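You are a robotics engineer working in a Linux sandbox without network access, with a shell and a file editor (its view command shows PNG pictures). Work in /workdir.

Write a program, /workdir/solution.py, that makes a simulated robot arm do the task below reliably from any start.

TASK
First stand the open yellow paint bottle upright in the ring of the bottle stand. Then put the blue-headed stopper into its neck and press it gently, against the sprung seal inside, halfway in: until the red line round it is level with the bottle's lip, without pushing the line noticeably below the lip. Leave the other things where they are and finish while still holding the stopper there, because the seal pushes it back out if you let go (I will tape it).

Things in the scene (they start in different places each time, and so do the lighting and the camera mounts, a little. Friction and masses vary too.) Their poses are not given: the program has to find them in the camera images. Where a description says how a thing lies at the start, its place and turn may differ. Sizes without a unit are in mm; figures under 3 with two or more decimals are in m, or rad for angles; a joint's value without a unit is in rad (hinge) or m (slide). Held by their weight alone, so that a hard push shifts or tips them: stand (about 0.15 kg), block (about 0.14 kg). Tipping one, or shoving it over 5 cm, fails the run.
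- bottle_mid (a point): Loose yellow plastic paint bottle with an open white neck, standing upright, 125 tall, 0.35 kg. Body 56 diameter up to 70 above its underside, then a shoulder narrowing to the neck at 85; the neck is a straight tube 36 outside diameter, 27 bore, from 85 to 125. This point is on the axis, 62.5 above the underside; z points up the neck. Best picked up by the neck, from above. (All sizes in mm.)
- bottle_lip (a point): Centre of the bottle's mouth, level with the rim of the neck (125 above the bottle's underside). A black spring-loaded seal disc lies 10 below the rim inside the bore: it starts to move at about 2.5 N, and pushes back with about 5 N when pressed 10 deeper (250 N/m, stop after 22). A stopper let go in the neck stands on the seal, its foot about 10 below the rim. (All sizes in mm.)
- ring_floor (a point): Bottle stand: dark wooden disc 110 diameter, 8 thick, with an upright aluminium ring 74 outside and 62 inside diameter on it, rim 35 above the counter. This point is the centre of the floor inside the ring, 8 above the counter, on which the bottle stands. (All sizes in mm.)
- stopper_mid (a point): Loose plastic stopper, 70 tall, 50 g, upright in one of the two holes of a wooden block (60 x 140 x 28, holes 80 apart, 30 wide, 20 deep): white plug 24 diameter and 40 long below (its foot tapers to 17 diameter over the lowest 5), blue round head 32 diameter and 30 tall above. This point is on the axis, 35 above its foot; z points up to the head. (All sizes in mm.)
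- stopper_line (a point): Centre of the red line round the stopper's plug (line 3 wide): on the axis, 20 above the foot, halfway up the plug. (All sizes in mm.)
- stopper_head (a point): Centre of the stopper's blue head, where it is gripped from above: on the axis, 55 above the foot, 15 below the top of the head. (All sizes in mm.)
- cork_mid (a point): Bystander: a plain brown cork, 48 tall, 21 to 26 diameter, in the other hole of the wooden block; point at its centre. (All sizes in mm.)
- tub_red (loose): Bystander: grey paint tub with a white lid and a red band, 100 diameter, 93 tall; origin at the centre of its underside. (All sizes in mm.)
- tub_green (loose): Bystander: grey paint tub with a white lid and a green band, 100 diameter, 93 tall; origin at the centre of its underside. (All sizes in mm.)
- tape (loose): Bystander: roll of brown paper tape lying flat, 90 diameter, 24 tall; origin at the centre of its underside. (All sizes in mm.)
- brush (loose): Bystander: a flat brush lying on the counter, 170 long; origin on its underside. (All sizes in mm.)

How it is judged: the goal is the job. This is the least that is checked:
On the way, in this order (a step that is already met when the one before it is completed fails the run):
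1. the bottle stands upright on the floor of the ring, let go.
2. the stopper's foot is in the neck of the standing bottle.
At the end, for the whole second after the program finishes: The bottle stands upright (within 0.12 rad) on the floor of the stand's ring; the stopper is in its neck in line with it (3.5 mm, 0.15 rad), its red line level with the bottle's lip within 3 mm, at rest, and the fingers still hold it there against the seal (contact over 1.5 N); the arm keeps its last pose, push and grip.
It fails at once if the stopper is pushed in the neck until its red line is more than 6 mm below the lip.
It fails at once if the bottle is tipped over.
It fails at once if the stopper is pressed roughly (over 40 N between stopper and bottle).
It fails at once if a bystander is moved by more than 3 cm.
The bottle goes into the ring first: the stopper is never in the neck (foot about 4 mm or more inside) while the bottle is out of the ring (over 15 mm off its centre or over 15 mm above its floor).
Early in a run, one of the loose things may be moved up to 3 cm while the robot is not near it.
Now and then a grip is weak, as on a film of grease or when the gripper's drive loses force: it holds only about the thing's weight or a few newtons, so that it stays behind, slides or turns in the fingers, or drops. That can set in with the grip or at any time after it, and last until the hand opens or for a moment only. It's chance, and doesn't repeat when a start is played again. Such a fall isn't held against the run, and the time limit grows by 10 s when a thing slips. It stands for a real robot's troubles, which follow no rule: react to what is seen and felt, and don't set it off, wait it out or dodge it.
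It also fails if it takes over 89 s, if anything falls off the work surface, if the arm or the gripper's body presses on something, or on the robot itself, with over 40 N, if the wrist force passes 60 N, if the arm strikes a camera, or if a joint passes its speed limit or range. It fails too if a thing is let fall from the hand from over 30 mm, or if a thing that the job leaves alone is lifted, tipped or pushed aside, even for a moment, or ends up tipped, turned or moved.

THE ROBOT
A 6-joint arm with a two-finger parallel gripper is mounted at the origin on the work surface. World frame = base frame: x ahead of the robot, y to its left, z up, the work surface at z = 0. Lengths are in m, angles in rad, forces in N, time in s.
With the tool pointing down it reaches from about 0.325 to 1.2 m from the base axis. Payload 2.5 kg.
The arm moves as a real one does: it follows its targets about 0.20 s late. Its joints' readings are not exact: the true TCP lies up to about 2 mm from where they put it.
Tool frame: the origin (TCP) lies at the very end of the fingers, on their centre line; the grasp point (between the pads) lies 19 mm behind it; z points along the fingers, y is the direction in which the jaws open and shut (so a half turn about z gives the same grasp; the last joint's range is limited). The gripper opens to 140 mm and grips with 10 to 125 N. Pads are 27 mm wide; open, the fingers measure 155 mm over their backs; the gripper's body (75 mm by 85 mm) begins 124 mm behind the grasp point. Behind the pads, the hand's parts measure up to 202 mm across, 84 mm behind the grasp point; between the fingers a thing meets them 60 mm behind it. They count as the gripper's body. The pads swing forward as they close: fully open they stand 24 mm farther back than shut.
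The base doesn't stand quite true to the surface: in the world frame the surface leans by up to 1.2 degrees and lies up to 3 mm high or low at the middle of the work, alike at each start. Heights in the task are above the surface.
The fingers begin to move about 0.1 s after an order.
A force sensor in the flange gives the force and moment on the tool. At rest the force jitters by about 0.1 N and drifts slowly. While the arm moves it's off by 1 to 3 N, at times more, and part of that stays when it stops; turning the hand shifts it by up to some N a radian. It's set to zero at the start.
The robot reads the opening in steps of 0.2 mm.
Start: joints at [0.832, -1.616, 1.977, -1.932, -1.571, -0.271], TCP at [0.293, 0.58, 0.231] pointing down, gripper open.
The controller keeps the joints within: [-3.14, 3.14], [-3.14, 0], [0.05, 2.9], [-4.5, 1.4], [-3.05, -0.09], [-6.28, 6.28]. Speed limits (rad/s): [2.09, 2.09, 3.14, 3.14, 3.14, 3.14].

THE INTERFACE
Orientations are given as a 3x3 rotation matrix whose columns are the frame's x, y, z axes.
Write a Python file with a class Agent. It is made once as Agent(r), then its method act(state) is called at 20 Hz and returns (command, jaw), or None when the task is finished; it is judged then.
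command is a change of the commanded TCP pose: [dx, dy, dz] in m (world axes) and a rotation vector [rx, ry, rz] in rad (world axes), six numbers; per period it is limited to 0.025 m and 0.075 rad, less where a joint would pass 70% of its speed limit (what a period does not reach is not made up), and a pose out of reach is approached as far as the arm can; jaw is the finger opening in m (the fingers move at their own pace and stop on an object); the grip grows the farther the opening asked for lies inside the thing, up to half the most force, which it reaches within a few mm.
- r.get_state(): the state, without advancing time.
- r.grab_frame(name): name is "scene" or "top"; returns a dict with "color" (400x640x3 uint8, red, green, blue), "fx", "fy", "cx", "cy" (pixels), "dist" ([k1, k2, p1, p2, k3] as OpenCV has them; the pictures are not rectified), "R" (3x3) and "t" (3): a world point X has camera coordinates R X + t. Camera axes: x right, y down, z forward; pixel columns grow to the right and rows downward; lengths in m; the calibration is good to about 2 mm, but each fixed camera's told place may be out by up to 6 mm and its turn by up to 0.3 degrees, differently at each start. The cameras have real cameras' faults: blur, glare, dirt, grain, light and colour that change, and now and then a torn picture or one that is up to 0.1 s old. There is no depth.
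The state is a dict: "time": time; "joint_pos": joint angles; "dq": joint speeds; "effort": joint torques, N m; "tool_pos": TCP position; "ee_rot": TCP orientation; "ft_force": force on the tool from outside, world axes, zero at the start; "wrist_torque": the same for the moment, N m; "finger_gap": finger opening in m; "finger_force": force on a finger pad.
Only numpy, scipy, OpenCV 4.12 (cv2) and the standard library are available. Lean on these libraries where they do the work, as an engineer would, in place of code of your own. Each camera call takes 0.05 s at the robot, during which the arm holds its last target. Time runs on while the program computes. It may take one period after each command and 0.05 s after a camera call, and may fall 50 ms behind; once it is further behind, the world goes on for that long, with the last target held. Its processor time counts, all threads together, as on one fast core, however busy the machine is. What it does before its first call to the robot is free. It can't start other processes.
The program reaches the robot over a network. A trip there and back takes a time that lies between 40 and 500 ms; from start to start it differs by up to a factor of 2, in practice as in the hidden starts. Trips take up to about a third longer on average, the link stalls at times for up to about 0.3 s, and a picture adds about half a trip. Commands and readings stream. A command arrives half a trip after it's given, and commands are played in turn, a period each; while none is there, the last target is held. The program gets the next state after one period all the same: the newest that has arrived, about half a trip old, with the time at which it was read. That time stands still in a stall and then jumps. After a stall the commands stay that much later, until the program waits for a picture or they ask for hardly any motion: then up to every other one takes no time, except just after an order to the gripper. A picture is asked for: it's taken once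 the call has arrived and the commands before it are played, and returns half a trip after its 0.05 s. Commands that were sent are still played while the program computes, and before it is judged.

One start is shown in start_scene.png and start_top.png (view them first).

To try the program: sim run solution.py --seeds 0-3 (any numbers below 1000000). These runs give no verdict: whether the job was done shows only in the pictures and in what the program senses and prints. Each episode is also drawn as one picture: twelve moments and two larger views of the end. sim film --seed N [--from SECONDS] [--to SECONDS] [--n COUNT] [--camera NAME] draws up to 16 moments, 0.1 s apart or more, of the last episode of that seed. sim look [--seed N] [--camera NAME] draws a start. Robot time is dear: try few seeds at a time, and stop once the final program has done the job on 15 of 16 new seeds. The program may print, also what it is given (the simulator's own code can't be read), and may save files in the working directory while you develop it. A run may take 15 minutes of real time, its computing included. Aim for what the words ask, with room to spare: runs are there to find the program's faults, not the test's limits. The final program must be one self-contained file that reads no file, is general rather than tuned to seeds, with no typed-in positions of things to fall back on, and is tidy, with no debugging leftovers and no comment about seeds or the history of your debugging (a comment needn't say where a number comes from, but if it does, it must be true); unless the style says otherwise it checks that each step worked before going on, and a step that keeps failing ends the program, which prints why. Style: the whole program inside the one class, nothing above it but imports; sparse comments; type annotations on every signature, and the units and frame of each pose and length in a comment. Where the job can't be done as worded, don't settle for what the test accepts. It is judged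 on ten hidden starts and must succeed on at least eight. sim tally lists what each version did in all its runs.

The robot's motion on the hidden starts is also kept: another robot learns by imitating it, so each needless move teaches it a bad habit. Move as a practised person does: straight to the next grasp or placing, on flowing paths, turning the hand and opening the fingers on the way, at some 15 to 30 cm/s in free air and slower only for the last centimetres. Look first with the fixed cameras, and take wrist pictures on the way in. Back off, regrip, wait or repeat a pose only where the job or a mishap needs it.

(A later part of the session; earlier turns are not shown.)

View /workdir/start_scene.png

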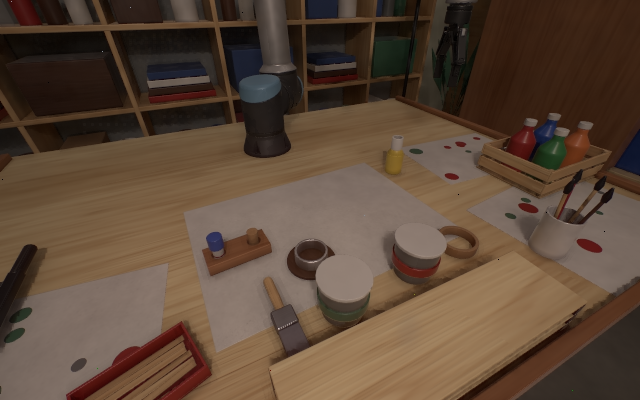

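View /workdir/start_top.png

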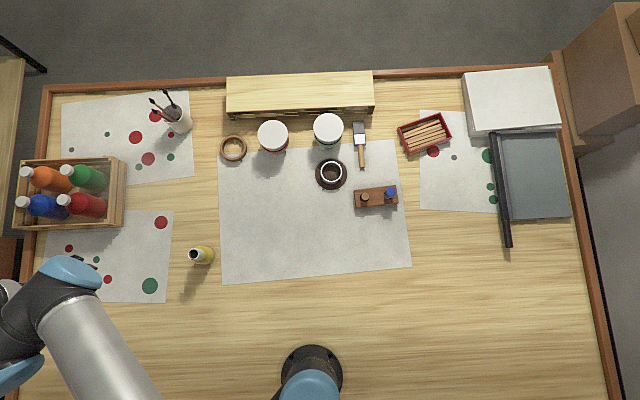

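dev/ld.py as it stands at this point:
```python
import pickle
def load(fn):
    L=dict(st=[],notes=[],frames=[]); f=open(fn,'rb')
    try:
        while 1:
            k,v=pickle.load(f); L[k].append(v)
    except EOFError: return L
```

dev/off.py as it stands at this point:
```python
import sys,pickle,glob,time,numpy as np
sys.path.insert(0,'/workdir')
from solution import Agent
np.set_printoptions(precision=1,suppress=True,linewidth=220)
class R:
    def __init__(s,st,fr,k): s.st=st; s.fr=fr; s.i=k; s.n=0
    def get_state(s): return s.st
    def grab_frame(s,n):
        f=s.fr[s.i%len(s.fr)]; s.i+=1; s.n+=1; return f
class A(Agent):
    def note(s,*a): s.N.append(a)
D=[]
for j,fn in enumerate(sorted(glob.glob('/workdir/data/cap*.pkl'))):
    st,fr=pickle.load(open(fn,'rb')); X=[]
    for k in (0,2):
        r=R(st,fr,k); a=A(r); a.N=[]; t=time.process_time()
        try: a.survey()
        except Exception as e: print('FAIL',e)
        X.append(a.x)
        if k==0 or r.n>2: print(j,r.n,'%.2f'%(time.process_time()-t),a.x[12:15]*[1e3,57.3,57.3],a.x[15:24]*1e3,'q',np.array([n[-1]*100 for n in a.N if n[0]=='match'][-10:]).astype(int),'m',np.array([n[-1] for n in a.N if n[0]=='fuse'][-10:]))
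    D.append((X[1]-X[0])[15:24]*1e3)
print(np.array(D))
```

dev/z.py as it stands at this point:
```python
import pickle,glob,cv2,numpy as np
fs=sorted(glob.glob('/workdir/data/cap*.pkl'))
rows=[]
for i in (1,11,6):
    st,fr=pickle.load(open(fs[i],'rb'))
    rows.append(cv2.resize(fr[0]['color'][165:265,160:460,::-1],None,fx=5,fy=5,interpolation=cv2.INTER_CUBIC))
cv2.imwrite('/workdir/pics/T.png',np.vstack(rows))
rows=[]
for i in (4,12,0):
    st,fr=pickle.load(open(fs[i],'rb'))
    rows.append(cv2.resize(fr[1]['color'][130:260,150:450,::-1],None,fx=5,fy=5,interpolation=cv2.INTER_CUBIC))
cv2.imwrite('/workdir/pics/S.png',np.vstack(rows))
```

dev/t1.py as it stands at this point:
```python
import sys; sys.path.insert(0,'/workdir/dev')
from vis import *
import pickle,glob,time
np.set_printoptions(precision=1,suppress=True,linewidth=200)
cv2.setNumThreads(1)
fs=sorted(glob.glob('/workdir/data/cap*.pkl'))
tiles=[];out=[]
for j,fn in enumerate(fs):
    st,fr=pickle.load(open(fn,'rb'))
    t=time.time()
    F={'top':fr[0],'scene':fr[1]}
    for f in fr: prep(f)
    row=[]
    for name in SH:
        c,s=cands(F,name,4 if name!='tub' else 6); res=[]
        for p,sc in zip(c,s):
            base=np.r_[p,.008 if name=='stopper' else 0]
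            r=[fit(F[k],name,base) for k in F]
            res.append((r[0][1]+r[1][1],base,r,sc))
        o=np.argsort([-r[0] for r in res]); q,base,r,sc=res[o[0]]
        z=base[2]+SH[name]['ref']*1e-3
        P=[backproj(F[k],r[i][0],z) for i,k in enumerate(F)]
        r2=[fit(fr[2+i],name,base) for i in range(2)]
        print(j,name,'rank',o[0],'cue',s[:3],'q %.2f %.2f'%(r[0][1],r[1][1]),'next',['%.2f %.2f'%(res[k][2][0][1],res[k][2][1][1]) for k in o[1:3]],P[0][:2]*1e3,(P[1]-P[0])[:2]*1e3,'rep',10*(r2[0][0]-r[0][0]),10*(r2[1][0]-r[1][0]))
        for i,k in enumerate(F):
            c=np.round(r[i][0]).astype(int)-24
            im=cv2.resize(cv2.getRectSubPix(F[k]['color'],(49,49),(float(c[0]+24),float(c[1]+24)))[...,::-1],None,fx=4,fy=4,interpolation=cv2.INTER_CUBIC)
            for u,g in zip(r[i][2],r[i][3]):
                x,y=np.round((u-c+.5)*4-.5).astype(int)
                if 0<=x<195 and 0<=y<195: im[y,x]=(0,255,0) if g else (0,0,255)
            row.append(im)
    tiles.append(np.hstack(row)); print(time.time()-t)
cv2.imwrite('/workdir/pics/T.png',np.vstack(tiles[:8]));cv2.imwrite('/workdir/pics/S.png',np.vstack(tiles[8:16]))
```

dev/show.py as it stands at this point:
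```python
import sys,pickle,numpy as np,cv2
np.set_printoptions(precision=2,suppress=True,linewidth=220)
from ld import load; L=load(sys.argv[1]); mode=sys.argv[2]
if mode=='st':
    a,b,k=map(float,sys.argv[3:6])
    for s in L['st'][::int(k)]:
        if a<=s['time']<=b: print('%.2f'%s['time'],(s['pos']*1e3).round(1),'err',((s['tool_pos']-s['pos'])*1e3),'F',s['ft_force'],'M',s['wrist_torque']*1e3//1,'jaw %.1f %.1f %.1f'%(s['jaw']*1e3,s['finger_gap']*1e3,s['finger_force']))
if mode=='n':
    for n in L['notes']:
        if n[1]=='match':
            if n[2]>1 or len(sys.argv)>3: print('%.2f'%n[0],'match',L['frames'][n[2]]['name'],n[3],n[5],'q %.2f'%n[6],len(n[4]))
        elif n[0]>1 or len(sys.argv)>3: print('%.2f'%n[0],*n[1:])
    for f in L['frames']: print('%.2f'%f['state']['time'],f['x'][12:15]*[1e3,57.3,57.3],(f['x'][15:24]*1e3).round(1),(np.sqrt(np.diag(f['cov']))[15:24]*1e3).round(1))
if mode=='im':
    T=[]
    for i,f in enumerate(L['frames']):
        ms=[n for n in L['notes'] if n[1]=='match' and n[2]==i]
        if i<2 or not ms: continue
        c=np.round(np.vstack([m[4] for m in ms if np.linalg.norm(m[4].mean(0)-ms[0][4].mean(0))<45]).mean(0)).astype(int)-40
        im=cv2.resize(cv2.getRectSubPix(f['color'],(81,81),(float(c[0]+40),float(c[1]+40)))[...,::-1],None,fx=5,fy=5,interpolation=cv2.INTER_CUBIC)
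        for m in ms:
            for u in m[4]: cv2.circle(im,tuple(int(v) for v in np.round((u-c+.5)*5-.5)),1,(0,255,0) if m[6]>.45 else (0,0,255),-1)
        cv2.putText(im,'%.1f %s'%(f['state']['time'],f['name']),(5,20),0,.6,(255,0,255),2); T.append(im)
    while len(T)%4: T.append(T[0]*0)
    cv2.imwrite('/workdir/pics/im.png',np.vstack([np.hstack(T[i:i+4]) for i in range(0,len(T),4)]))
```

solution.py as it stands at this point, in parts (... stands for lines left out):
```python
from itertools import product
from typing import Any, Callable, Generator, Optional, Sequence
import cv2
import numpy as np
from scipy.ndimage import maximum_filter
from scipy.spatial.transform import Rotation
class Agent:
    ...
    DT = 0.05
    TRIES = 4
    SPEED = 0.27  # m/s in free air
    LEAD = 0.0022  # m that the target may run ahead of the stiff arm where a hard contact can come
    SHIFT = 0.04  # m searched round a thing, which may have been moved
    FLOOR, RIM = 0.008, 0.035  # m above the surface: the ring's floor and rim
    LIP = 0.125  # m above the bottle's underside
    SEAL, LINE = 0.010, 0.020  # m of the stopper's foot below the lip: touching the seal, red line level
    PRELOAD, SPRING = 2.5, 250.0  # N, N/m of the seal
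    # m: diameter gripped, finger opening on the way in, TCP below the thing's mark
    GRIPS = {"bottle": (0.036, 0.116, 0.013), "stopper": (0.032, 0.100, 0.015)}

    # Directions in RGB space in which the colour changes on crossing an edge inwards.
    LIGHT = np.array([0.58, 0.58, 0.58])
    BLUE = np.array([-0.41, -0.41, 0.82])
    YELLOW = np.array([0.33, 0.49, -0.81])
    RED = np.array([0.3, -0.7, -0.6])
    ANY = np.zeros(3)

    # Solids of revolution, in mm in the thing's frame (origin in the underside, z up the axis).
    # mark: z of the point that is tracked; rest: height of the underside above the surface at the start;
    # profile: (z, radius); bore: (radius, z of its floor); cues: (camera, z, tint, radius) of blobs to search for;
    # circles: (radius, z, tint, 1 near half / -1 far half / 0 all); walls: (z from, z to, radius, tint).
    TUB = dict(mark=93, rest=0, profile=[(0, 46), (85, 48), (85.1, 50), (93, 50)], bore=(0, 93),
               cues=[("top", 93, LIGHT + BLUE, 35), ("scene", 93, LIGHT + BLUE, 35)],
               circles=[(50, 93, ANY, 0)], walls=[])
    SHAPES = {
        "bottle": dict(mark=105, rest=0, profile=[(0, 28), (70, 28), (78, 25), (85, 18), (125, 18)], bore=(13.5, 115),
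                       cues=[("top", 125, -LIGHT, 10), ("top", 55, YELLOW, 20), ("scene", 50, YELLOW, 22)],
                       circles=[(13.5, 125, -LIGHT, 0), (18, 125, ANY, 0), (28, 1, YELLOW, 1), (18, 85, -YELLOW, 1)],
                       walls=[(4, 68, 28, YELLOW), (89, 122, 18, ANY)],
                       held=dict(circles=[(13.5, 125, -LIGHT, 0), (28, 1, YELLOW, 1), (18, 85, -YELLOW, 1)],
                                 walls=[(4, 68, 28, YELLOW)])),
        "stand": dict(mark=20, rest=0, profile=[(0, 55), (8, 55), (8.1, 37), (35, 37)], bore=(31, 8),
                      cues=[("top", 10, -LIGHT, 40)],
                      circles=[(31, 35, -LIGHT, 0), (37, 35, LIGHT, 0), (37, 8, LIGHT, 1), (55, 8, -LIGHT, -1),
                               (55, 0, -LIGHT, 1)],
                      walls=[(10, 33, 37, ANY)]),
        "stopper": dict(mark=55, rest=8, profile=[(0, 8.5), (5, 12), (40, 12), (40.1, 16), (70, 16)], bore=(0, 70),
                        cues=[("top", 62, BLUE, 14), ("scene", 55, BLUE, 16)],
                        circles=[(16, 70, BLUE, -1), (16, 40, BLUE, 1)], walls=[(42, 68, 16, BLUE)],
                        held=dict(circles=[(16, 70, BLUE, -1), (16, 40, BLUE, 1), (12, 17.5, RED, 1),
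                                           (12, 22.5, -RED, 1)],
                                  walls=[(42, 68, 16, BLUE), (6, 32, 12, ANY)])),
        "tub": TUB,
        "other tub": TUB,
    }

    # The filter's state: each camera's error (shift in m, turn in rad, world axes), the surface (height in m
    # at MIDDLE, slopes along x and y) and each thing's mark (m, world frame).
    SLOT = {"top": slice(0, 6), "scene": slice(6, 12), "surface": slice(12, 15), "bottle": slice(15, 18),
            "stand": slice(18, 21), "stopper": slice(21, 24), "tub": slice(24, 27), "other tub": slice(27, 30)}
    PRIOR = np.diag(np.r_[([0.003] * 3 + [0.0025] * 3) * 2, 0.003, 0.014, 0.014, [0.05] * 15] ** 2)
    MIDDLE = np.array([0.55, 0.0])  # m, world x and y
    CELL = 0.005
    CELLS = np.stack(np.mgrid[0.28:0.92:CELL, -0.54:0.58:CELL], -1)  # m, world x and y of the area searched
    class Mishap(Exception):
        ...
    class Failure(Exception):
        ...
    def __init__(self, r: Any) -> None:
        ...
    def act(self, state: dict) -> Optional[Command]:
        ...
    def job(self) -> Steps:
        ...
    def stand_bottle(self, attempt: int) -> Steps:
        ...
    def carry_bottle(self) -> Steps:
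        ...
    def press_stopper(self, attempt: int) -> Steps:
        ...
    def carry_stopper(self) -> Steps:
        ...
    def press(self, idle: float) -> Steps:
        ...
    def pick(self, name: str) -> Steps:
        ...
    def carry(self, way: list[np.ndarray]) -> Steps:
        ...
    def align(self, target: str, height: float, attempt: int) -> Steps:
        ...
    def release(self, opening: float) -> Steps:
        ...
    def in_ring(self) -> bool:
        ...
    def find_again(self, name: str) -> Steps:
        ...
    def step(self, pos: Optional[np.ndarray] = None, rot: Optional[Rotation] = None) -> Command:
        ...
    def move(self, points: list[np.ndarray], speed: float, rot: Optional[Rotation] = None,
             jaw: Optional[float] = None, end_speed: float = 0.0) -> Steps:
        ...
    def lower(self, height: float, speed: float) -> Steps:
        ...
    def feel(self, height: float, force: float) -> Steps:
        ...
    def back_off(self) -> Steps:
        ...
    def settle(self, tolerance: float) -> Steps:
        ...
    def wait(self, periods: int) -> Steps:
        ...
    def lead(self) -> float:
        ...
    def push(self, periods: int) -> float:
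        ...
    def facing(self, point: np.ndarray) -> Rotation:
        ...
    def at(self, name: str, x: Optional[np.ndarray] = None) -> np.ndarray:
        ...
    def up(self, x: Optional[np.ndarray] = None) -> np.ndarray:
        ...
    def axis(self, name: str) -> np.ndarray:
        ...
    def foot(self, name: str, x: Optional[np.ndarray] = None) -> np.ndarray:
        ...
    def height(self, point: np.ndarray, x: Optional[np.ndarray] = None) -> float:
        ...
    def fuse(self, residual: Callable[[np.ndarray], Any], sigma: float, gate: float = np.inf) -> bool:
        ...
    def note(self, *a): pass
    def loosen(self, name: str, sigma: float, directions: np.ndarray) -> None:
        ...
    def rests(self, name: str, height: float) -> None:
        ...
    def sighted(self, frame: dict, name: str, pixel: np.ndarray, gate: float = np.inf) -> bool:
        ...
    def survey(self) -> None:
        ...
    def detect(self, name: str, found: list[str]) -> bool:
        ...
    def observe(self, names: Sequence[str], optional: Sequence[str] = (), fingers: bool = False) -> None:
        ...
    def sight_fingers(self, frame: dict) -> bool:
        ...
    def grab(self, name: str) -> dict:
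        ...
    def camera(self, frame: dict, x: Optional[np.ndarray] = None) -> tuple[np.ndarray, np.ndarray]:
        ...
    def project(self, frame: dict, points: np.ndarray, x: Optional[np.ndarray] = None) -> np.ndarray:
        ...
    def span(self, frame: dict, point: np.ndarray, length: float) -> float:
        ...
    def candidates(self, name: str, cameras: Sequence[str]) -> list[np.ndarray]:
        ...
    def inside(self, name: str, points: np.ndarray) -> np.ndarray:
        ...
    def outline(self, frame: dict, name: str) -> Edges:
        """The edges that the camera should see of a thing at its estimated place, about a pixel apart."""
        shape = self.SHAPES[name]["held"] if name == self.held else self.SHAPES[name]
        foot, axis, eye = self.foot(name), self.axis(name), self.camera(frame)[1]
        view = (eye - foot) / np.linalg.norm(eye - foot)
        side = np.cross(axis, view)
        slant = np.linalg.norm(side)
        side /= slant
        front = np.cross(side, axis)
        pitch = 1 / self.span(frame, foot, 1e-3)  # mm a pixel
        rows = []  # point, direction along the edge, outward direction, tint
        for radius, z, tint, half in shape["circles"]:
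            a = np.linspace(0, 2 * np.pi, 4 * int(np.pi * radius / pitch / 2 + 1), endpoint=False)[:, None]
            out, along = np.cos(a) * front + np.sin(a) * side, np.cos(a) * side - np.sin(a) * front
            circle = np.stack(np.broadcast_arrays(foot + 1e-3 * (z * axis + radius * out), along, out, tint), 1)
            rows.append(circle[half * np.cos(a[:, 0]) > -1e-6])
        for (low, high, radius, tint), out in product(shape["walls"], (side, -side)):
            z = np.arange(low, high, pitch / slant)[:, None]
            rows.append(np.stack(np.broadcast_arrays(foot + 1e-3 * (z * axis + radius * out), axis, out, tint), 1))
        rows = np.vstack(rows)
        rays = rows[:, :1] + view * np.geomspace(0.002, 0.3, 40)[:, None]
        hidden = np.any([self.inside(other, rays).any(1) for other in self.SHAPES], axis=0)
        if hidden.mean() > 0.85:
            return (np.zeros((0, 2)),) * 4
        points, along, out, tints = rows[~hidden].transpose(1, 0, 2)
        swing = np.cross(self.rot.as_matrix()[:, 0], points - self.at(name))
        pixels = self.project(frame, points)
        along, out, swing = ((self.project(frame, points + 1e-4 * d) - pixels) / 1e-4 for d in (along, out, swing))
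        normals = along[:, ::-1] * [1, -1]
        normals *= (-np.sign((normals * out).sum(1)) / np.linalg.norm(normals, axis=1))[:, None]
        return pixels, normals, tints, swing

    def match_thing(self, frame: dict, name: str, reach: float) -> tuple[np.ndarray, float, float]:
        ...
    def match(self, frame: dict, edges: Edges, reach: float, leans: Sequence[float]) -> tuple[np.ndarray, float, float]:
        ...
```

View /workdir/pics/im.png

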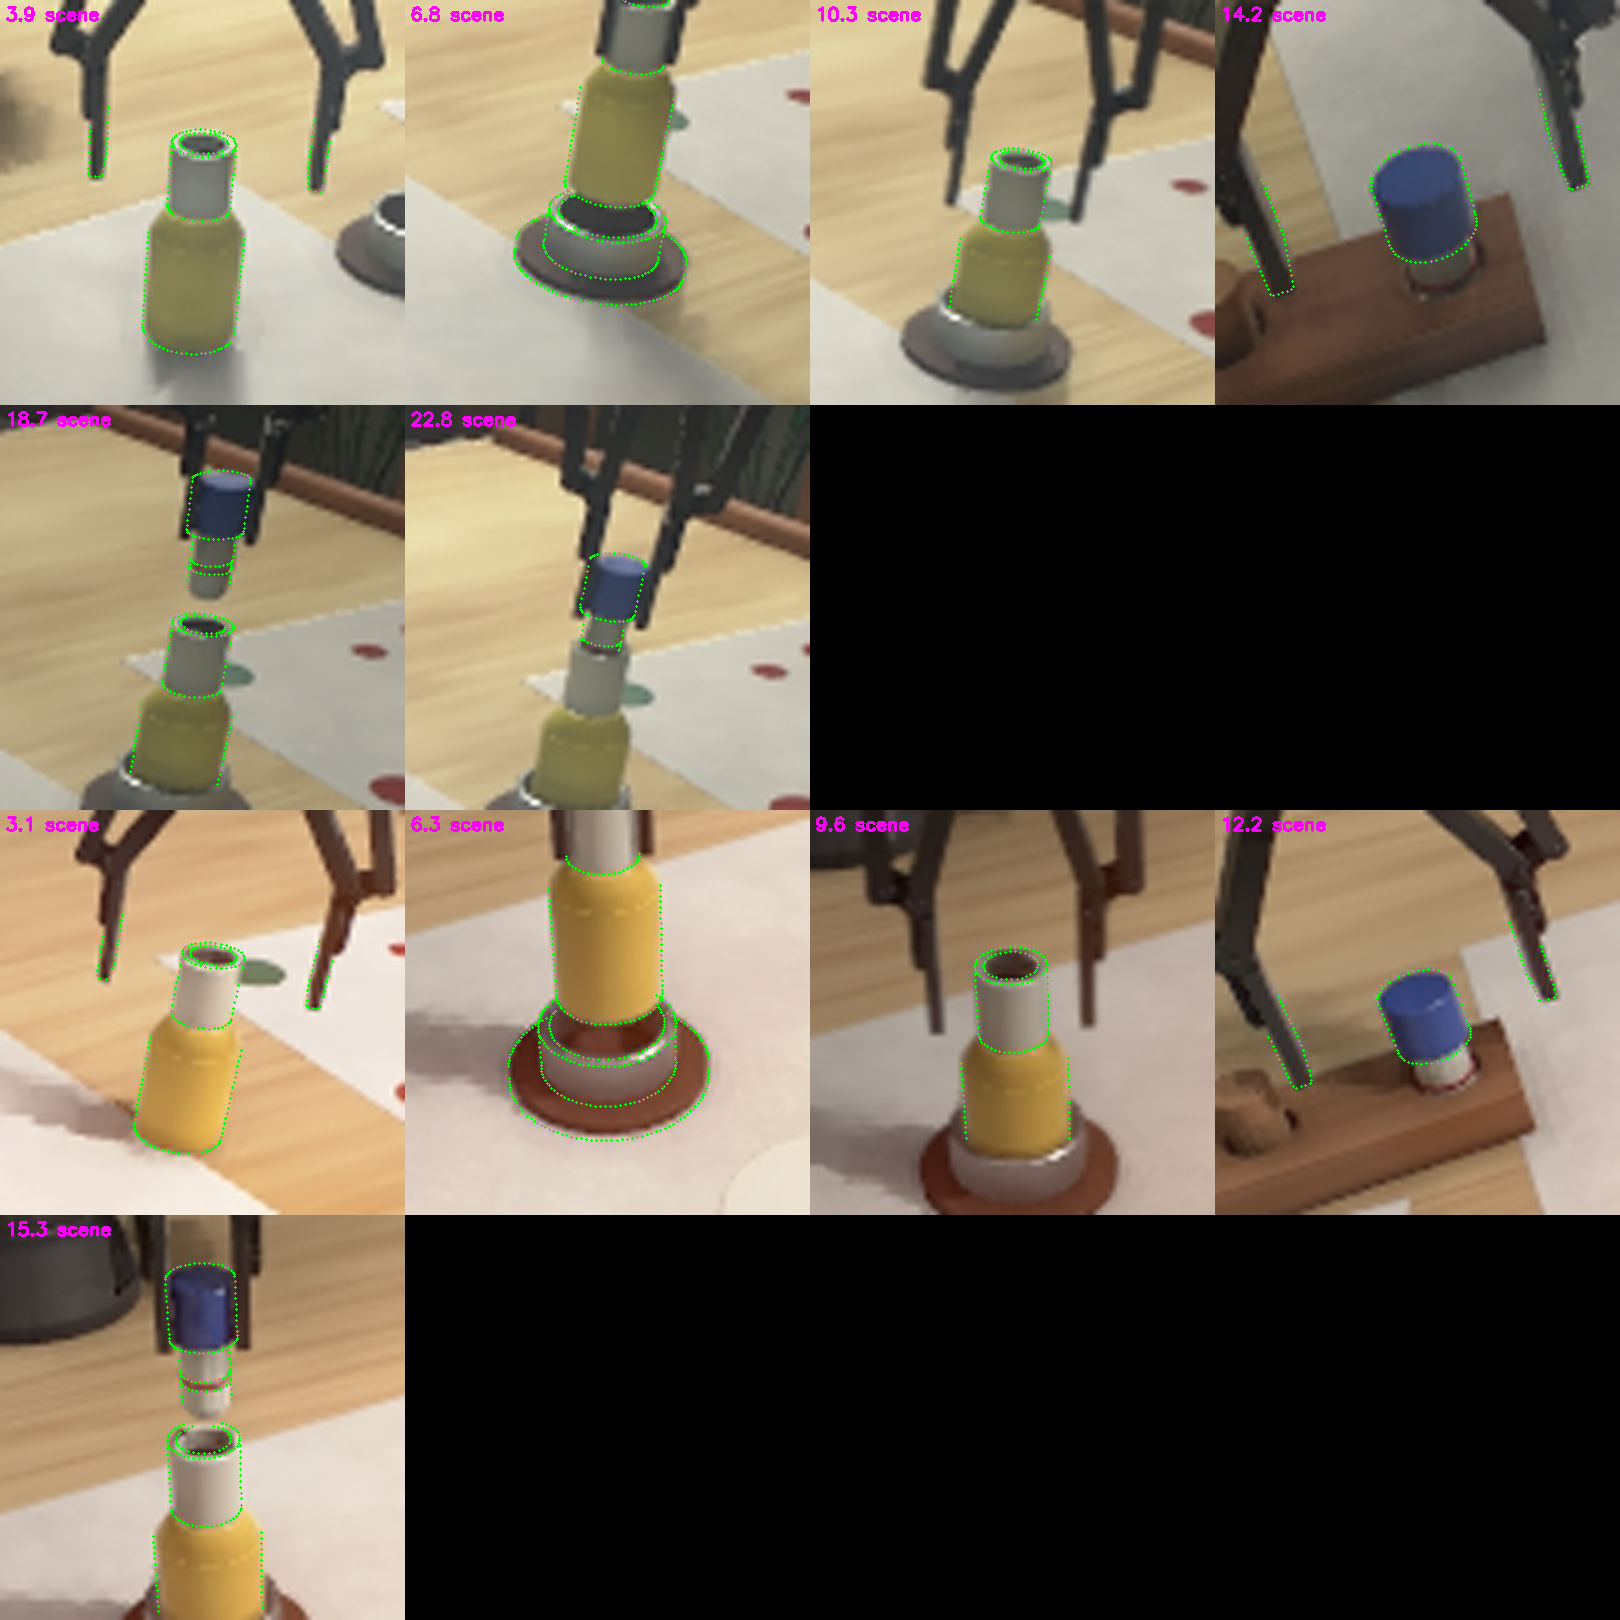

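```bash
cd /workdir; cat > dev/bias.py <<'E'
import sys,pickle,glob,time,numpy as np,cv2,copy
sys.path.insert(0,'/workdir')
from solution import Agent
np.set_printoptions(precision=2,suppress=True,linewidth=220)
class R:
    def __init__(s,st,fr,k): s.st=st; s.fr=fr; s.i=k
    def get_state(s): return s.st
    def grab_frame(s,n):
        f=s.fr[s.i%len(s.fr)]; s.i+=1; return f
out={}
def crest(a,f,e,shift):
    px,n,t,_=e
    o=np.arange(-1.5,1.51,.1)
    w=(px+shift+o[:,None,None]*n).astype(np.float32)
    gx,gy=(cv2.remap(g,w,None,cv2.INTER_CUBIC) for g in f['slopes'])
    g=gx*n[:,:1]+gy*n[:,1:]
    r=np.where(~t.any(1),np.linalg.norm(g,axis=2),(g*t).sum(2))
    return o,np.arcsinh(r/4)
for j,fn in enumerate(sorted(glob.glob('/workdir/data/cap*.pkl'))):
    st,fr=pickle.load(open(fn,'rb'))
    a=Agent(R(st,fr,0)); a.survey(); S=a.SHAPES
    for cam,f in a.frames.items():
        for name in ('bottle','stand','stopper','tub'):
            a.SHAPES=S
            pix,_,q=a.match_thing(f,name,.01); shift=pix-a.project(f,a.at(name)); mm=1/a.span(f,a.at(name),1e-3)
            out.setdefault((cam,name,'resid px'),[]).append(shift)
            comps=[('circles',c) for c in S[name]['circles']]+[('walls',c) for c in S[name]['walls']]
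            for k,c in comps:
                a.SHAPES=dict(S); a.SHAPES[name]=dict(S[name],circles=[],walls=[]); a.SHAPES[name][k]=[c]
                e=a.outline(f,name)
                if len(e[0])<4: continue
                o,r=crest(a,f,e,shift); n=e[1]
                d=a.project(f,a.at(name)+a.up()*1e-3)-a.project(f,a.at(name)); d/=np.linalg.norm(d)
                v=[]
                for m in (n@d>.7,n@d<-.7,abs(n@d)<.5):
                    v.append(o[np.argmax(r[:,m].mean(1))]*mm if m.sum()>1 else np.nan)
                out.setdefault((cam,name,k,c[0],c[1]),[]).append(v)
import warnings; warnings.simplefilter('ignore')
print('inward offset mm: [near/bottom, far/top, sides]')
for k,v in sorted(out.items(),key=lambda k:k[0][:2]): print(k,np.nanmedian(v,0),np.nanstd(v,0))
E
python3 dev/bias.py; python3 - <<'E'
import sys; sys.path.insert(0,'/workdir/dev')
import pickle,glob,cv2,numpy as np
from ld import load
T=[]
for f,i in (('5056392226',2),('5056392226',3),('5056229977',3),('5056229977',2)):
    L=load('/workdir/data/log_%s.pkl'%f); m=[n for n in L['notes'] if n[1]=='match' and n[2]==i and n[3]=='bottle'][0]
    c=m[4].mean(0).round()
    T.append(cv2.resize(cv2.getRectSubPix(L['frames'][i]['color'],(37,71),(c[0],c[1]+8))[...,::-1],None,fx=12,fy=12,interpolation=cv2.INTER_CUBIC))
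cv2.imwrite('/workdir/pics/im.png',np.hstack(T))
E
```

View /workdir/pics/im.png

```text
inward offset mm: [near/bottom, far/top, sides]
('scene', 'bottle', 'resid px') [ 0.   -0.05] [0.13 0.12]
('scene', 'bottle', 'circles', 13.5, 125) [0.7  2.01 1.78] [0.46 0.73 0.78]
('scene', 'bottle', 'circles', 18, 125) [3.21 3.97 3.82] [0.63 1.78 1.9 ]
('scene', 'bottle', 'circles', 28, 1) [2.03  nan 2.37] [0.79  nan 0.94]
('scene', 'bottle', 'circles', 18, 85) [0.61  nan 2.38] [0.5   nan 0.86]
('scene', 'bottle', 'walls', 4, 68) [ nan  nan 1.31] [ nan  nan 0.74]
('scene', 'bottle', 'walls', 89, 122) [ nan  nan 0.47] [ nan  nan 1.12]
('scene', 'stand', 'resid px') [-0.05  0.08] [0.11 0.12]
('scene', 'stand', 'circles', 31, 35) [0.82 0.3  0.31] [0.53 0.97 0.38]
('scene', 'stand', 'circles', 37, 35) [-1.94 -4.12  0.27] [1.06 0.71 1.77]
('scene', 'stand', 'circles', 37, 8) [3.52  nan 1.16] [0.6   nan 1.11]
('scene', 'stand', 'circles', 55, 8) [ nan 0.   0.55] [ nan 0.54 0.81]
('scene', 'stand', 'circles', 55, 0) [1.29  nan 0.55] [0.64  nan 1.11]
('scene', 'stand', 'walls', 10, 33) [ nan  nan 0.56] [ nan  nan 1.13]
('scene', 'stopper', 'resid px') [ 0.   -0.05] [0.04 0.08]
('scene', 'stopper', 'circles', 16, 70) [ nan 1.39 1.43] [ nan 0.12 0.17]
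('scene', 'stopper', 'circles', 16, 40) [1.39  nan 1.35] [0.15  nan 0.2 ]
('scene', 'stopper', 'walls', 42, 68) [ nan  nan 0.96] [ nan  nan 0.21]
('scene', 'tub', 'resid px') [0. 0.] [0.08 0.07]
('scene', 'tub', 'circles', 50, 93) [0.28 0.19 0.62] [0.76 0.56 0.76]
('top', 'bottle', 'resid px') [ 0.   -0.05] [0.13 0.11]
('top', 'bottle', 'circles', 13.5, 125) [0.62 2.18 1.56] [1.12 1.51 0.3 ]
('top', 'bottle', 'circles', 18, 125) [4.65 4.66 4.66] [0.31 1.68 0.09]
('top', 'bottle', 'circles', 28, 1) [2.15  nan 1.89] [0.76  nan 0.44]
('top', 'bottle', 'circles', 18, 85) [0.47  nan 1.25] [0.98  nan 0.37]
('top', 'bottle', 'walls', 4, 68) [ nan  nan 1.59] [ nan  nan 0.64]
('top', 'bottle', 'walls', 89, 122) [ nan  nan 4.66] [ nan  nan 0.17]
('top', 'stand', 'resid px') [-0.05 -0.03] [0.12 0.12]
('top', 'stand', 'circles', 31, 35) [0.34 1.69 1.  ] [0.4  0.49 0.12]
('top', 'stand', 'circles', 37, 35) [-1.01  0.16 -0.33] [0.45 0.43 0.16]
('top', 'stand', 'circles', 37, 8) [3.88  nan 0.34] [1.26  nan 0.49]
('top', 'stand', 'circles', 55, 8) [ nan 1.01 0.17] [ nan 0.64 0.21]
('top', 'stand', 'circles', 55, 0) [-0.33   nan  0.  ] [0.56  nan 0.29]
('top', 'stand', 'walls', 10, 33) [  nan   nan -0.67] [ nan  nan 0.21]
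('top', 'stopper', 'resid px') [0.05 0.  ] [0.07 0.06]
('top', 'stopper', 'circles', 16, 70) [nan 1.3 0.8] [ nan 0.23 0.23]
('top', 'stopper', 'circles', 16, 40) [2.11  nan 1.13] [1.2   nan 0.37]
('top', 'stopper', 'walls', 42, 68) [ nan  nan 0.63] [ nan  nan 0.16]
('top', 'tub', 'resid px') [0.03 0.  ] [0.08 0.08]
('top', 'tub', 'circles', 50, 93) [-0.33 -0.16  0.33] [0.3  0.25 0.28]
```

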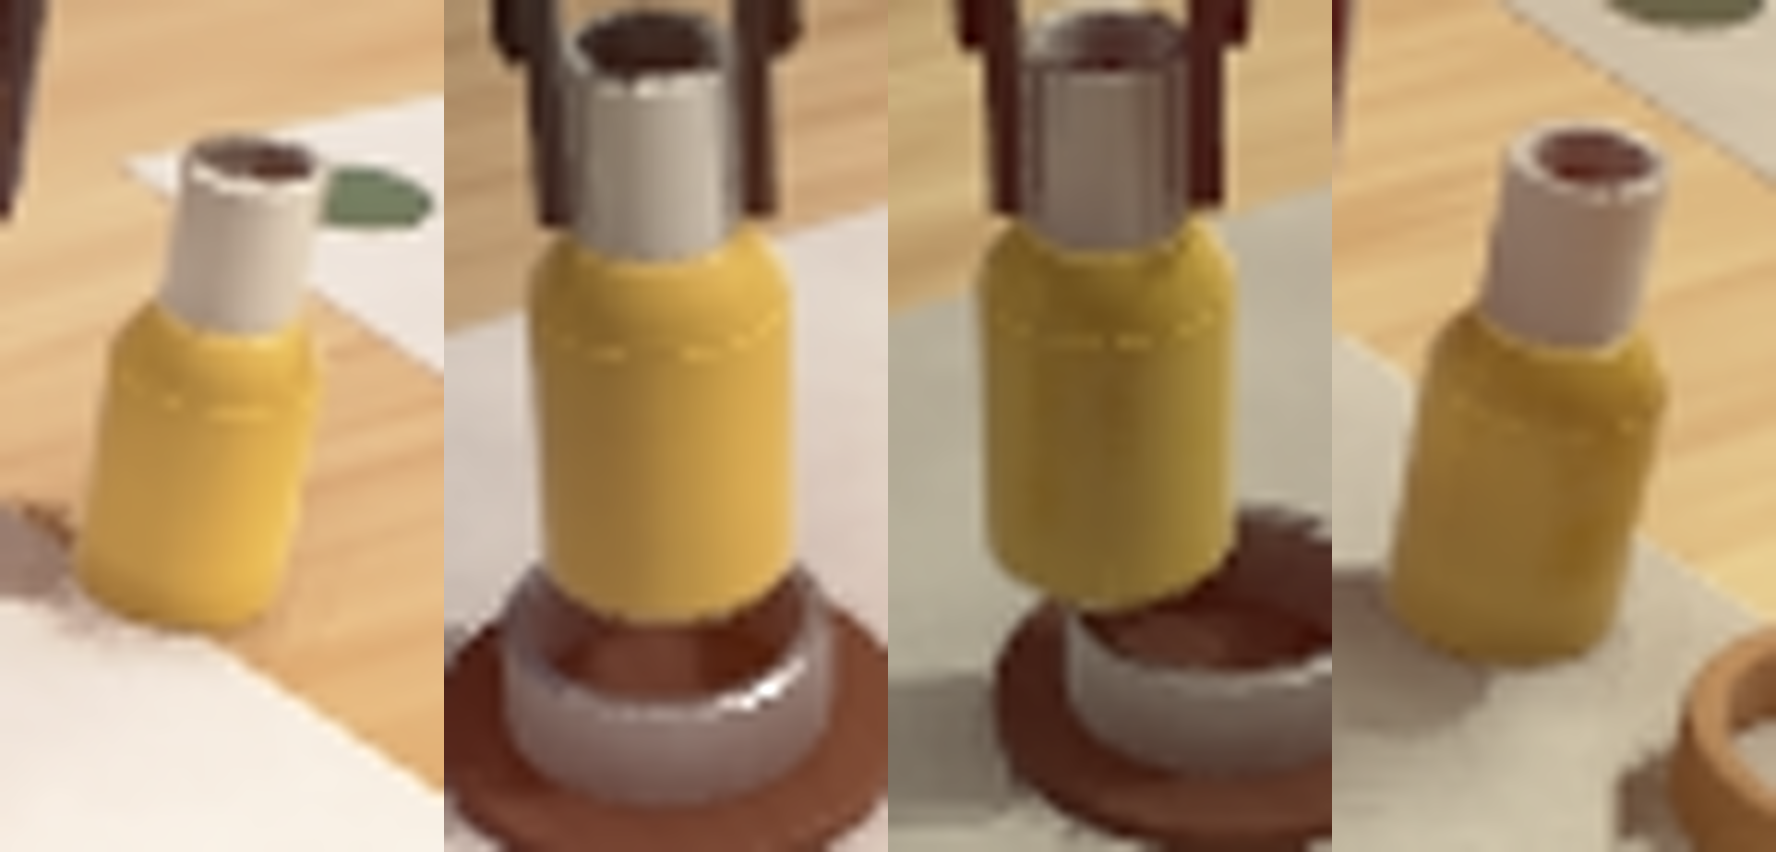

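```bash
cd /workdir; python3 - <<'E'
import re
s=open('solution.py').read()
a=s.index('    # Solids of revolution'); b=s.index("    # The filter's state")
s=s[:a]+'''    # Solids of revolution, in mm in the thing's frame (origin in the underside, z up the axis).
    # mark: z of the point that is tracked; rest: height of the underside above the surface at the start;
    # profile: (z, radius); bore: (radius, z of its floor); cues: (camera, z, tint, radius) of blobs to search for.
    # top, scene, held: the edges that show well in that view, at the size at which they appear, as
    # (radius, z, tint, part); the part is the near half, the far half or all of a circle, or walls from z to z.
    TUB = dict(mark=93, rest=0, profile=[(0, 46), (85, 48), (85.1, 50), (93, 50)], bore=(0, 93),
               cues=[("top", 93, LIGHT + BLUE, 35), ("scene", 93, LIGHT + BLUE, 35)],
               top=[(50, 93, ANY, "all")], scene=[(50, 93, ANY, "all")])
    BODY = [(12, 125, -LIGHT, "all"), (17.5, 85, -YELLOW, "near"), (26.3, 2, YELLOW, "near"),
            (26.7, (6, 68), YELLOW, "walls")]
    DISC = [(30.5, 35, -LIGHT, "all"), (54.5, 8, -LIGHT, "far"), (54.5, 0.5, -LIGHT, "near")]
    HEAD = [(14.8, 69.4, BLUE, "far"), (14.8, 40.6, BLUE, "near"), (15, (42, 68), BLUE, "walls")]
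    SHAPES = {
        "bottle": dict(mark=105, rest=0, profile=[(0, 26), (70, 26), (78, 24), (85, 17), (125, 17)], bore=(12, 115),
                       cues=[("top", 125, -LIGHT, 10), ("top", 55, YELLOW, 20), ("scene", 50, YELLOW, 22)],
                       top=BODY, scene=BODY + [(17.5, (89, 120), ANY, "walls")], held=BODY),
        "stand": dict(mark=20, rest=0, profile=[(0, 54), (8, 54), (8.1, 36), (35, 36)], bore=(30.5, 8),
                      cues=[("top", 10, -LIGHT, 40)],
                      top=DISC + [(37.3, 35, LIGHT, "all")], scene=DISC + [(36.5, (10, 33), ANY, "walls")]),
        "stopper": dict(mark=55, rest=8, profile=[(0, 8.5), (5, 11), (40.6, 11), (40.7, 14.5), (69.4, 14.5)],
                        bore=(0, 70), cues=[("top", 62, BLUE, 14), ("scene", 55, BLUE, 16)], top=HEAD, scene=HEAD,
                        held=HEAD + [(11.5, (6, 32), ANY, "walls")]),
        "tub": TUB,
        "other tub": TUB,
    }

'''+s[b:]
s=s.replace("    RED = np.array([0.3, -0.7, -0.6])\n","")
a=s.index('        for radius, z, tint, half in shape["circles"]:'); b=s.index('        rows = np.vstack(rows)')
s=s[:a]+'''        for radius, z, tint, part in self.SHAPES[name]["held" if name == self.held else frame["name"]]:
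            if part == "walls":
                z = np.repeat(np.arange(*z, pitch / slant), 2)[:, None]
                out, along = np.resize([side, -side], (len(z), 3)), axis
            else:
                first, arc = {"near": (-0.5, 1), "far": (0.5, 1), "all": (0, 2)}[part]  # in half turns
                count = int(arc * np.pi * radius / pitch) + 1
                a = np.pi * (first + arc * (np.arange(count)[:, None] + 0.5) / count)
                out, along = np.cos(a) * front + np.sin(a) * side, np.cos(a) * side - np.sin(a) * front
            rows.append(np.stack(np.broadcast_arrays(foot + 1e-3 * (z * axis + radius * out), along, out, tint), 1))
'''+s[b:]
s=s.replace('''        shape = self.SHAPES[name]["held"] if name == self.held else self.SHAPES[name]\n''','')
open('solution.py','w').write(s)
s=open('dev/bias.py').read()
s=s.replace("comps=[('circles',c) for c in S[name]['circles']]+[('walls',c) for c in S[name]['walls']]","comps=[(cam,c) for c in S[name][cam]]").replace("(cam,name,k,c[0],c[1])","(cam,name,c[3],c[0],c[1])")
open('dev/bias.py','w').write(s)
E
python3 dev/bias.py; python3 dev/off.py | head -20
cat > dev/re.py <<'E'
import sys,glob,numpy as np,cv2
sys.path.insert(0,'/workdir'); sys.path.insert(0,'/workdir/dev')
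E
mv dev/re.py dev/replay.py; cat >> dev/replay.py <<'E'
from ld import load
from solution import Agent
np.set_printoptions(precision=2,suppress=True,linewidth=220)
for fn in sys.argv[1:]:
    L=load(fn); print(fn)
    for i,f in enumerate(L['frames']):
        if not f['held']: continue
        class R:
            get_state=lambda s:f['state']
            grab_frame=lambda s,n:f
        a=Agent(R()); a.x=f['x']; a.held=f['held']; a.hang=f['hang']; a.rot=f['rot']; g=a.grab('scene')
        e=a.outline(g,a.held)
        r0=a.match(g,e,8,[0.]); r1=a.match(g,e,8,np.linspace(-.1,.1,9))
        def sc(r):
            w=(e[0]+r[0]+r[1]*e[3]).astype(np.float32)[None]; gx,gy=(cv2.remap(k,w,None,cv2.INTER_CUBIC)[0] for k in g['slopes']); G=gx*e[1][:,:1]+gy*e[1][:,1:]
            return np.arcsinh(np.where(~e[2].any(1),np.linalg.norm(G,axis=1),(G*e[2]).sum(1))/4).mean()
        print(' ',a.held,r0[0],'q%.2f'%r0[2],r1[0],'lean %.1f q%.2f gain %.3f'%(np.degrees(r1[1]),r1[2],sc(r1)-sc(r0)))
E
python3 dev/replay.py data/log_*
```

```text
inward offset mm: [near/bottom, far/top, sides]
('scene', 'bottle', 'resid px') [-0.05 -0.05] [0.06 0.08]
('scene', 'bottle', 'all', 12, 125) [0.   0.72 0.52] [0.37 0.54 0.79]
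('scene', 'bottle', 'near', 17.5, 85) [0.65  nan 1.92] [0.32  nan 0.69]
('scene', 'bottle', 'near', 26.3, 2) [0.56  nan 0.71] [0.78  nan 1.18]
('scene', 'bottle', 'walls', 26.7, (6, 68)) [nan nan  0.] [ nan  nan 0.94]
('scene', 'bottle', 'walls', 17.5, (89, 120)) [ nan  nan -0.1] [ nan  nan 1.24]
('scene', 'stand', 'resid px') [0.   0.05] [0.09 0.08]
('scene', 'stand', 'all', 30.5, 35) [ 0.13  0.29 -0.12] [0.63 0.57 0.65]
('scene', 'stand', 'far', 54.5, 8) [  nan -0.29  0.  ] [ nan 0.37 1.01]
('scene', 'stand', 'near', 54.5, 0.5) [0.27  nan 0.  ] [0.29  nan 1.06]
('scene', 'stand', 'walls', 36.5, (10, 33)) [nan nan  0.] [ nan  nan 1.24]
('scene', 'stopper', 'resid px') [ 0.   -0.05] [0.03 0.04]
('scene', 'stopper', 'far', 14.8, 69.4) [ nan 0.23 0.11] [ nan 0.13 0.2 ]
('scene', 'stopper', 'near', 14.8, 40.6) [ 0. nan  0.] [0.15  nan 0.2 ]
('scene', 'stopper', 'walls', 15, (42, 68)) [nan nan  0.] [nan nan 0.2]
('scene', 'tub', 'resid px') [0. 0.] [0.05 0.07]
('scene', 'tub', 'all', 50, 93) [0.28 0.21 0.62] [0.71 0.56 0.73]
('top', 'bottle', 'resid px') [-0.03 -0.05] [0.04 0.07]
('top', 'bottle', 'all', 12, 125) [-0.62  0.32  0.  ] [0.31 0.59 0.31]
('top', 'bottle', 'near', 17.5, 85) [0.31  nan 0.64] [0.17  nan 0.38]
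('top', 'bottle', 'near', 26.3, 2) [0.31  nan 0.31] [0.46  nan 0.48]
('top', 'bottle', 'walls', 26.7, (6, 68)) [ nan  nan 0.31] [ nan  nan 0.65]
('top', 'stand', 'resid px') [0.   0.05] [0.08 0.08]
('top', 'stand', 'all', 30.5, 35) [0.33 0.66 0.49] [0.2  0.16 0.17]
('top', 'stand', 'far', 54.5, 8) [  nan -0.34 -0.34] [ nan 0.37 0.2 ]
('top', 'stand', 'near', 54.5, 0.5) [ 0.   nan -0.5] [0.39  nan 0.29]
('top', 'stand', 'all', 37.3, 35) [0. 0. 0.] [0.14 0.2  0.16]
('top', 'stopper', 'resid px') [ 0.05 -0.05] [0.06 0.05]
('top', 'stopper', 'far', 14.8, 69.4) [  nan  0.65 -0.32] [ nan 0.37 0.23]
('top', 'stopper', 'near', 14.8, 40.6) [0.48  nan 0.  ] [1.31  nan 0.31]
('top', 'stopper', 'walls', 15, (42, 68)) [  nan   nan -0.64] [ nan  nan 0.15]
('top', 'tub', 'resid px') [0. 0.] [0.09 0.09]
('top', 'tub', 'all', 50, 93) [-0.33 -0.16  0.34] [0.33 0.26 0.28]
0 2 0.36 [ 1.9 -0.5  0.6] [ 542.4  240.   109.5  488.6   10.    22.4  516.8 -153.3   63.7] q [ 98  93 100  97 100 100 100  87 100  93] m [0.1 1.7 0.  1.3 0.  0.8 0.1 1.  0.  1. ]
1 2 0.25 [-0.9 -0.6  0.4] [ 441.   139.8  106.2  442.8  324.1   22.5  603.2 -291.5   59.4] q [100  91 100  91 100 100 100  84 100  88] m [0.1 1.1 0.1 0.9 0.1 1.5 0.  0.4 0.  0.2]
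2 2 0.23 [ 0.6 -0.5  0.3] [ 458.1  299.6  108.   484.1  -53.5   20.9  456.7 -355.2   62.8] q [ 90  89 100  96 100 100 100  87  92  87] m [0.1 0.7 0.1 1.1 0.  1.5 0.  0.4 0.  2.6]
3 2 0.25 [ 4.  -0.8  0.6] [ 348.9  249.5  114.2  424.2  -47.7   25.2  479.2 -192.1   66.2] q [100  70 100  96 100 100 100  97 100  98] m [0.1 2.6 0.  0.3 0.  1.  0.  0.6 0.  0.6]
4 2 0.25 [ 2.5 -0.5  0.5] [ 571.    82.3  108.1  440.3  265.8   25.6  503.8 -267.4   63.8] q [100  95 100  85 100 100  97  85 100  96] m [0.  1.3 0.1 0.7 0.1 1.3 0.  1.  0.  1.9]
5 2 0.24 [ 1.4 -0.7  0.2] [ 519.2  153.4  107.4  385.5  251.8   24.4  414.  -185.    65.3] q [100  92  99  85 100 100 100  97 100  88] m [0.  0.7 0.  1.9 0.1 0.  0.1 2.5 0.  1.5]
6 2 0.25 [ 1.4 -0.5  0.4] [ 557.4  421.7  109.6  464.9  -27.9   21.8  468.1 -275.4   63.1] q [100  82 100  95 100 100 100  90 100  99] m [0.  1.1 0.  0.2 0.  1.2 0.  1.1 0.  0.4]
7 2 0.24 [ 1.  -0.8  0.1] [ 445.3  190.4  107.8  603.9   27.6   20.4  557.4 -293.9   63.4] q [100  91 100  97 100 100 100  97  97  86] m [0.  1.3 0.  1.  0.  0.5 0.  1.1 0.  1. ]
8 2 0.24 [ 3.1 -0.6  0.8] [ 593.   319.2  112.2  566.5    7.    22.9  413.5 -195.8   64.7] q [ 88  64 100  95 100 100 100  84 100  88] m [0.2 2.4 0.  1.1 0.  1.5 0.1 0.9 0.  1. ]
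9 2 0.25 [ 1.7 -0.4  0.4] [ 684.    42.4  106.2  538.3  248.2   23.4  505.  -272.1   63.2] q [100  90 100  89 100 100 100 100 100  99] m [0.1 1.2 0.  0.6 0.  0.2 0.  1.9 0.  0.9]
10 2 0.27 [-0.6 -0.6  0.3] [ 547.2  344.4  106.2  487.9  -20.1   19.8  503.3 -339.3   61.3] q [100  91 100  98 100 100 100  94 100  91] m [0.  0.3 0.  1.  0.  1.4 0.  1.5 0.  1.1]
11 2 0.23 [-0.  -0.7  0.2] [ 423.8  -41.5  106.5  439.1  125.    21.9  482.7 -330.3   62.6] q [100  95 100  94 100 100 100  86 100  88] m [0.  0.3 0.  0.3 0.  0.8 0.  0.7 0.  0.2]
12 2 0.22 [-0.8 -1.  -0.1] [ 403.8  347.6  106.6  488.8   53.3   20.2  530.8 -123.6   62.8] q [100  83 100  97 100 100 100  72 100  97] m [0.1 0.9 0.  1.4 0.  1.2 0.  1.2 0.  1.2]
13 2 0.23 [ 0.8 -0.8  0.4] [ 501.3  252.7  108.3  614.7  -12.7   19.9  508.8 -232.5   62.7] q [100  96 100  98 100 100 100  84 100  81] m [0.1 0.9 0.  0.6 0.  0.6 0.  1.  0.  1. ]
14 2 0.24 [ 2.1 -0.3  0.1] [ 563.1   89.9  107.3  491.   196.4   22.6  509.8 -212.1   65. ] q [100  93 100  89 100 100 100  88 100  94] m [0.1 1.7 0.  1.  0.  1.  0.  1.1 0.  0.8]
15 2 0.25 [-0.  -0.8  0.3] [ 416.   348.4  108.9  624.7  146.3   19.9  525.  -122.5   62.7] q [100  80 100  94 100 100 100  95 100  92] m [0.1 0.8 0.  0.7 0.  0.6 0.  0.8 0.  2.1]
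[[-0.2  0.  -0.1 -0.1 -0.  -0.   0.1 -0.1  0. ]
 [ 0.2 -0.1  0.   0.3  0.1 -0.1  0.1  0.1  0.1]
 [-0.2  0.1 -0.1 -0.  -0.  -0.  -0.   0.1  0. ]
 [ 0.2 -0.  -0.2  0.4 -0.2  0.1  0.3 -0.1  0.2]
data/log_5056229977.pkl
  bottle [0.7  0.75] q0.87 [0.75 0.8 ] lean 0.3 q0.87 gain 0.003
  bottle [-0.35  0.55] q0.87 [-0.4   0.55] lean -1.1 q0.88 gain 0.038
  stopper [-0.15 -0.1 ] q0.92 [-0.15 -0.1 ] lean 0.0 q0.92 gain 0.000
  stopper [-0.1  -0.05] q0.88 [-0.2  -0.05] lean -0.6 q0.86 gain -0.001
data/log_5056277555.pkl
  bottle [-0.45 -0.05] q0.61 [-0.45 -0.1 ] lean 0.3 q0.61 gain -0.001
  stopper [ 0.1 -0.9] q0.87 [-0.2  -0.95] lean -1.4 q0.88 gain 0.003
  stopper [ 0.35 -0.2 ] q0.82 [ 0.5 -0.2] lean 0.9 q0.84 gain 0.002
data/log_5056392226.pkl
  bottle [0.45 0.35] q0.96 [0.35 0.4 ] lean -0.3 q0.96 gain 0.002
  stopper [0.4  0.05] q0.91 [0.3 0. ] lean -0.9 q0.90 gain 0.002
data/log_5056774306.pkl
  bottle [-0.15  1.25] q0.82 [-0.25  1.2 ] lean -0.3 q0.82 gain 0.000
  stopper [0.2 0.2] q0.92 [0.05 0.2 ] lean -1.1 q0.91 gain 0.003
  stopper [-0.15  0.15] q0.80 [0.2 0.1] lean 2.0 q0.78 gain 0.010
```

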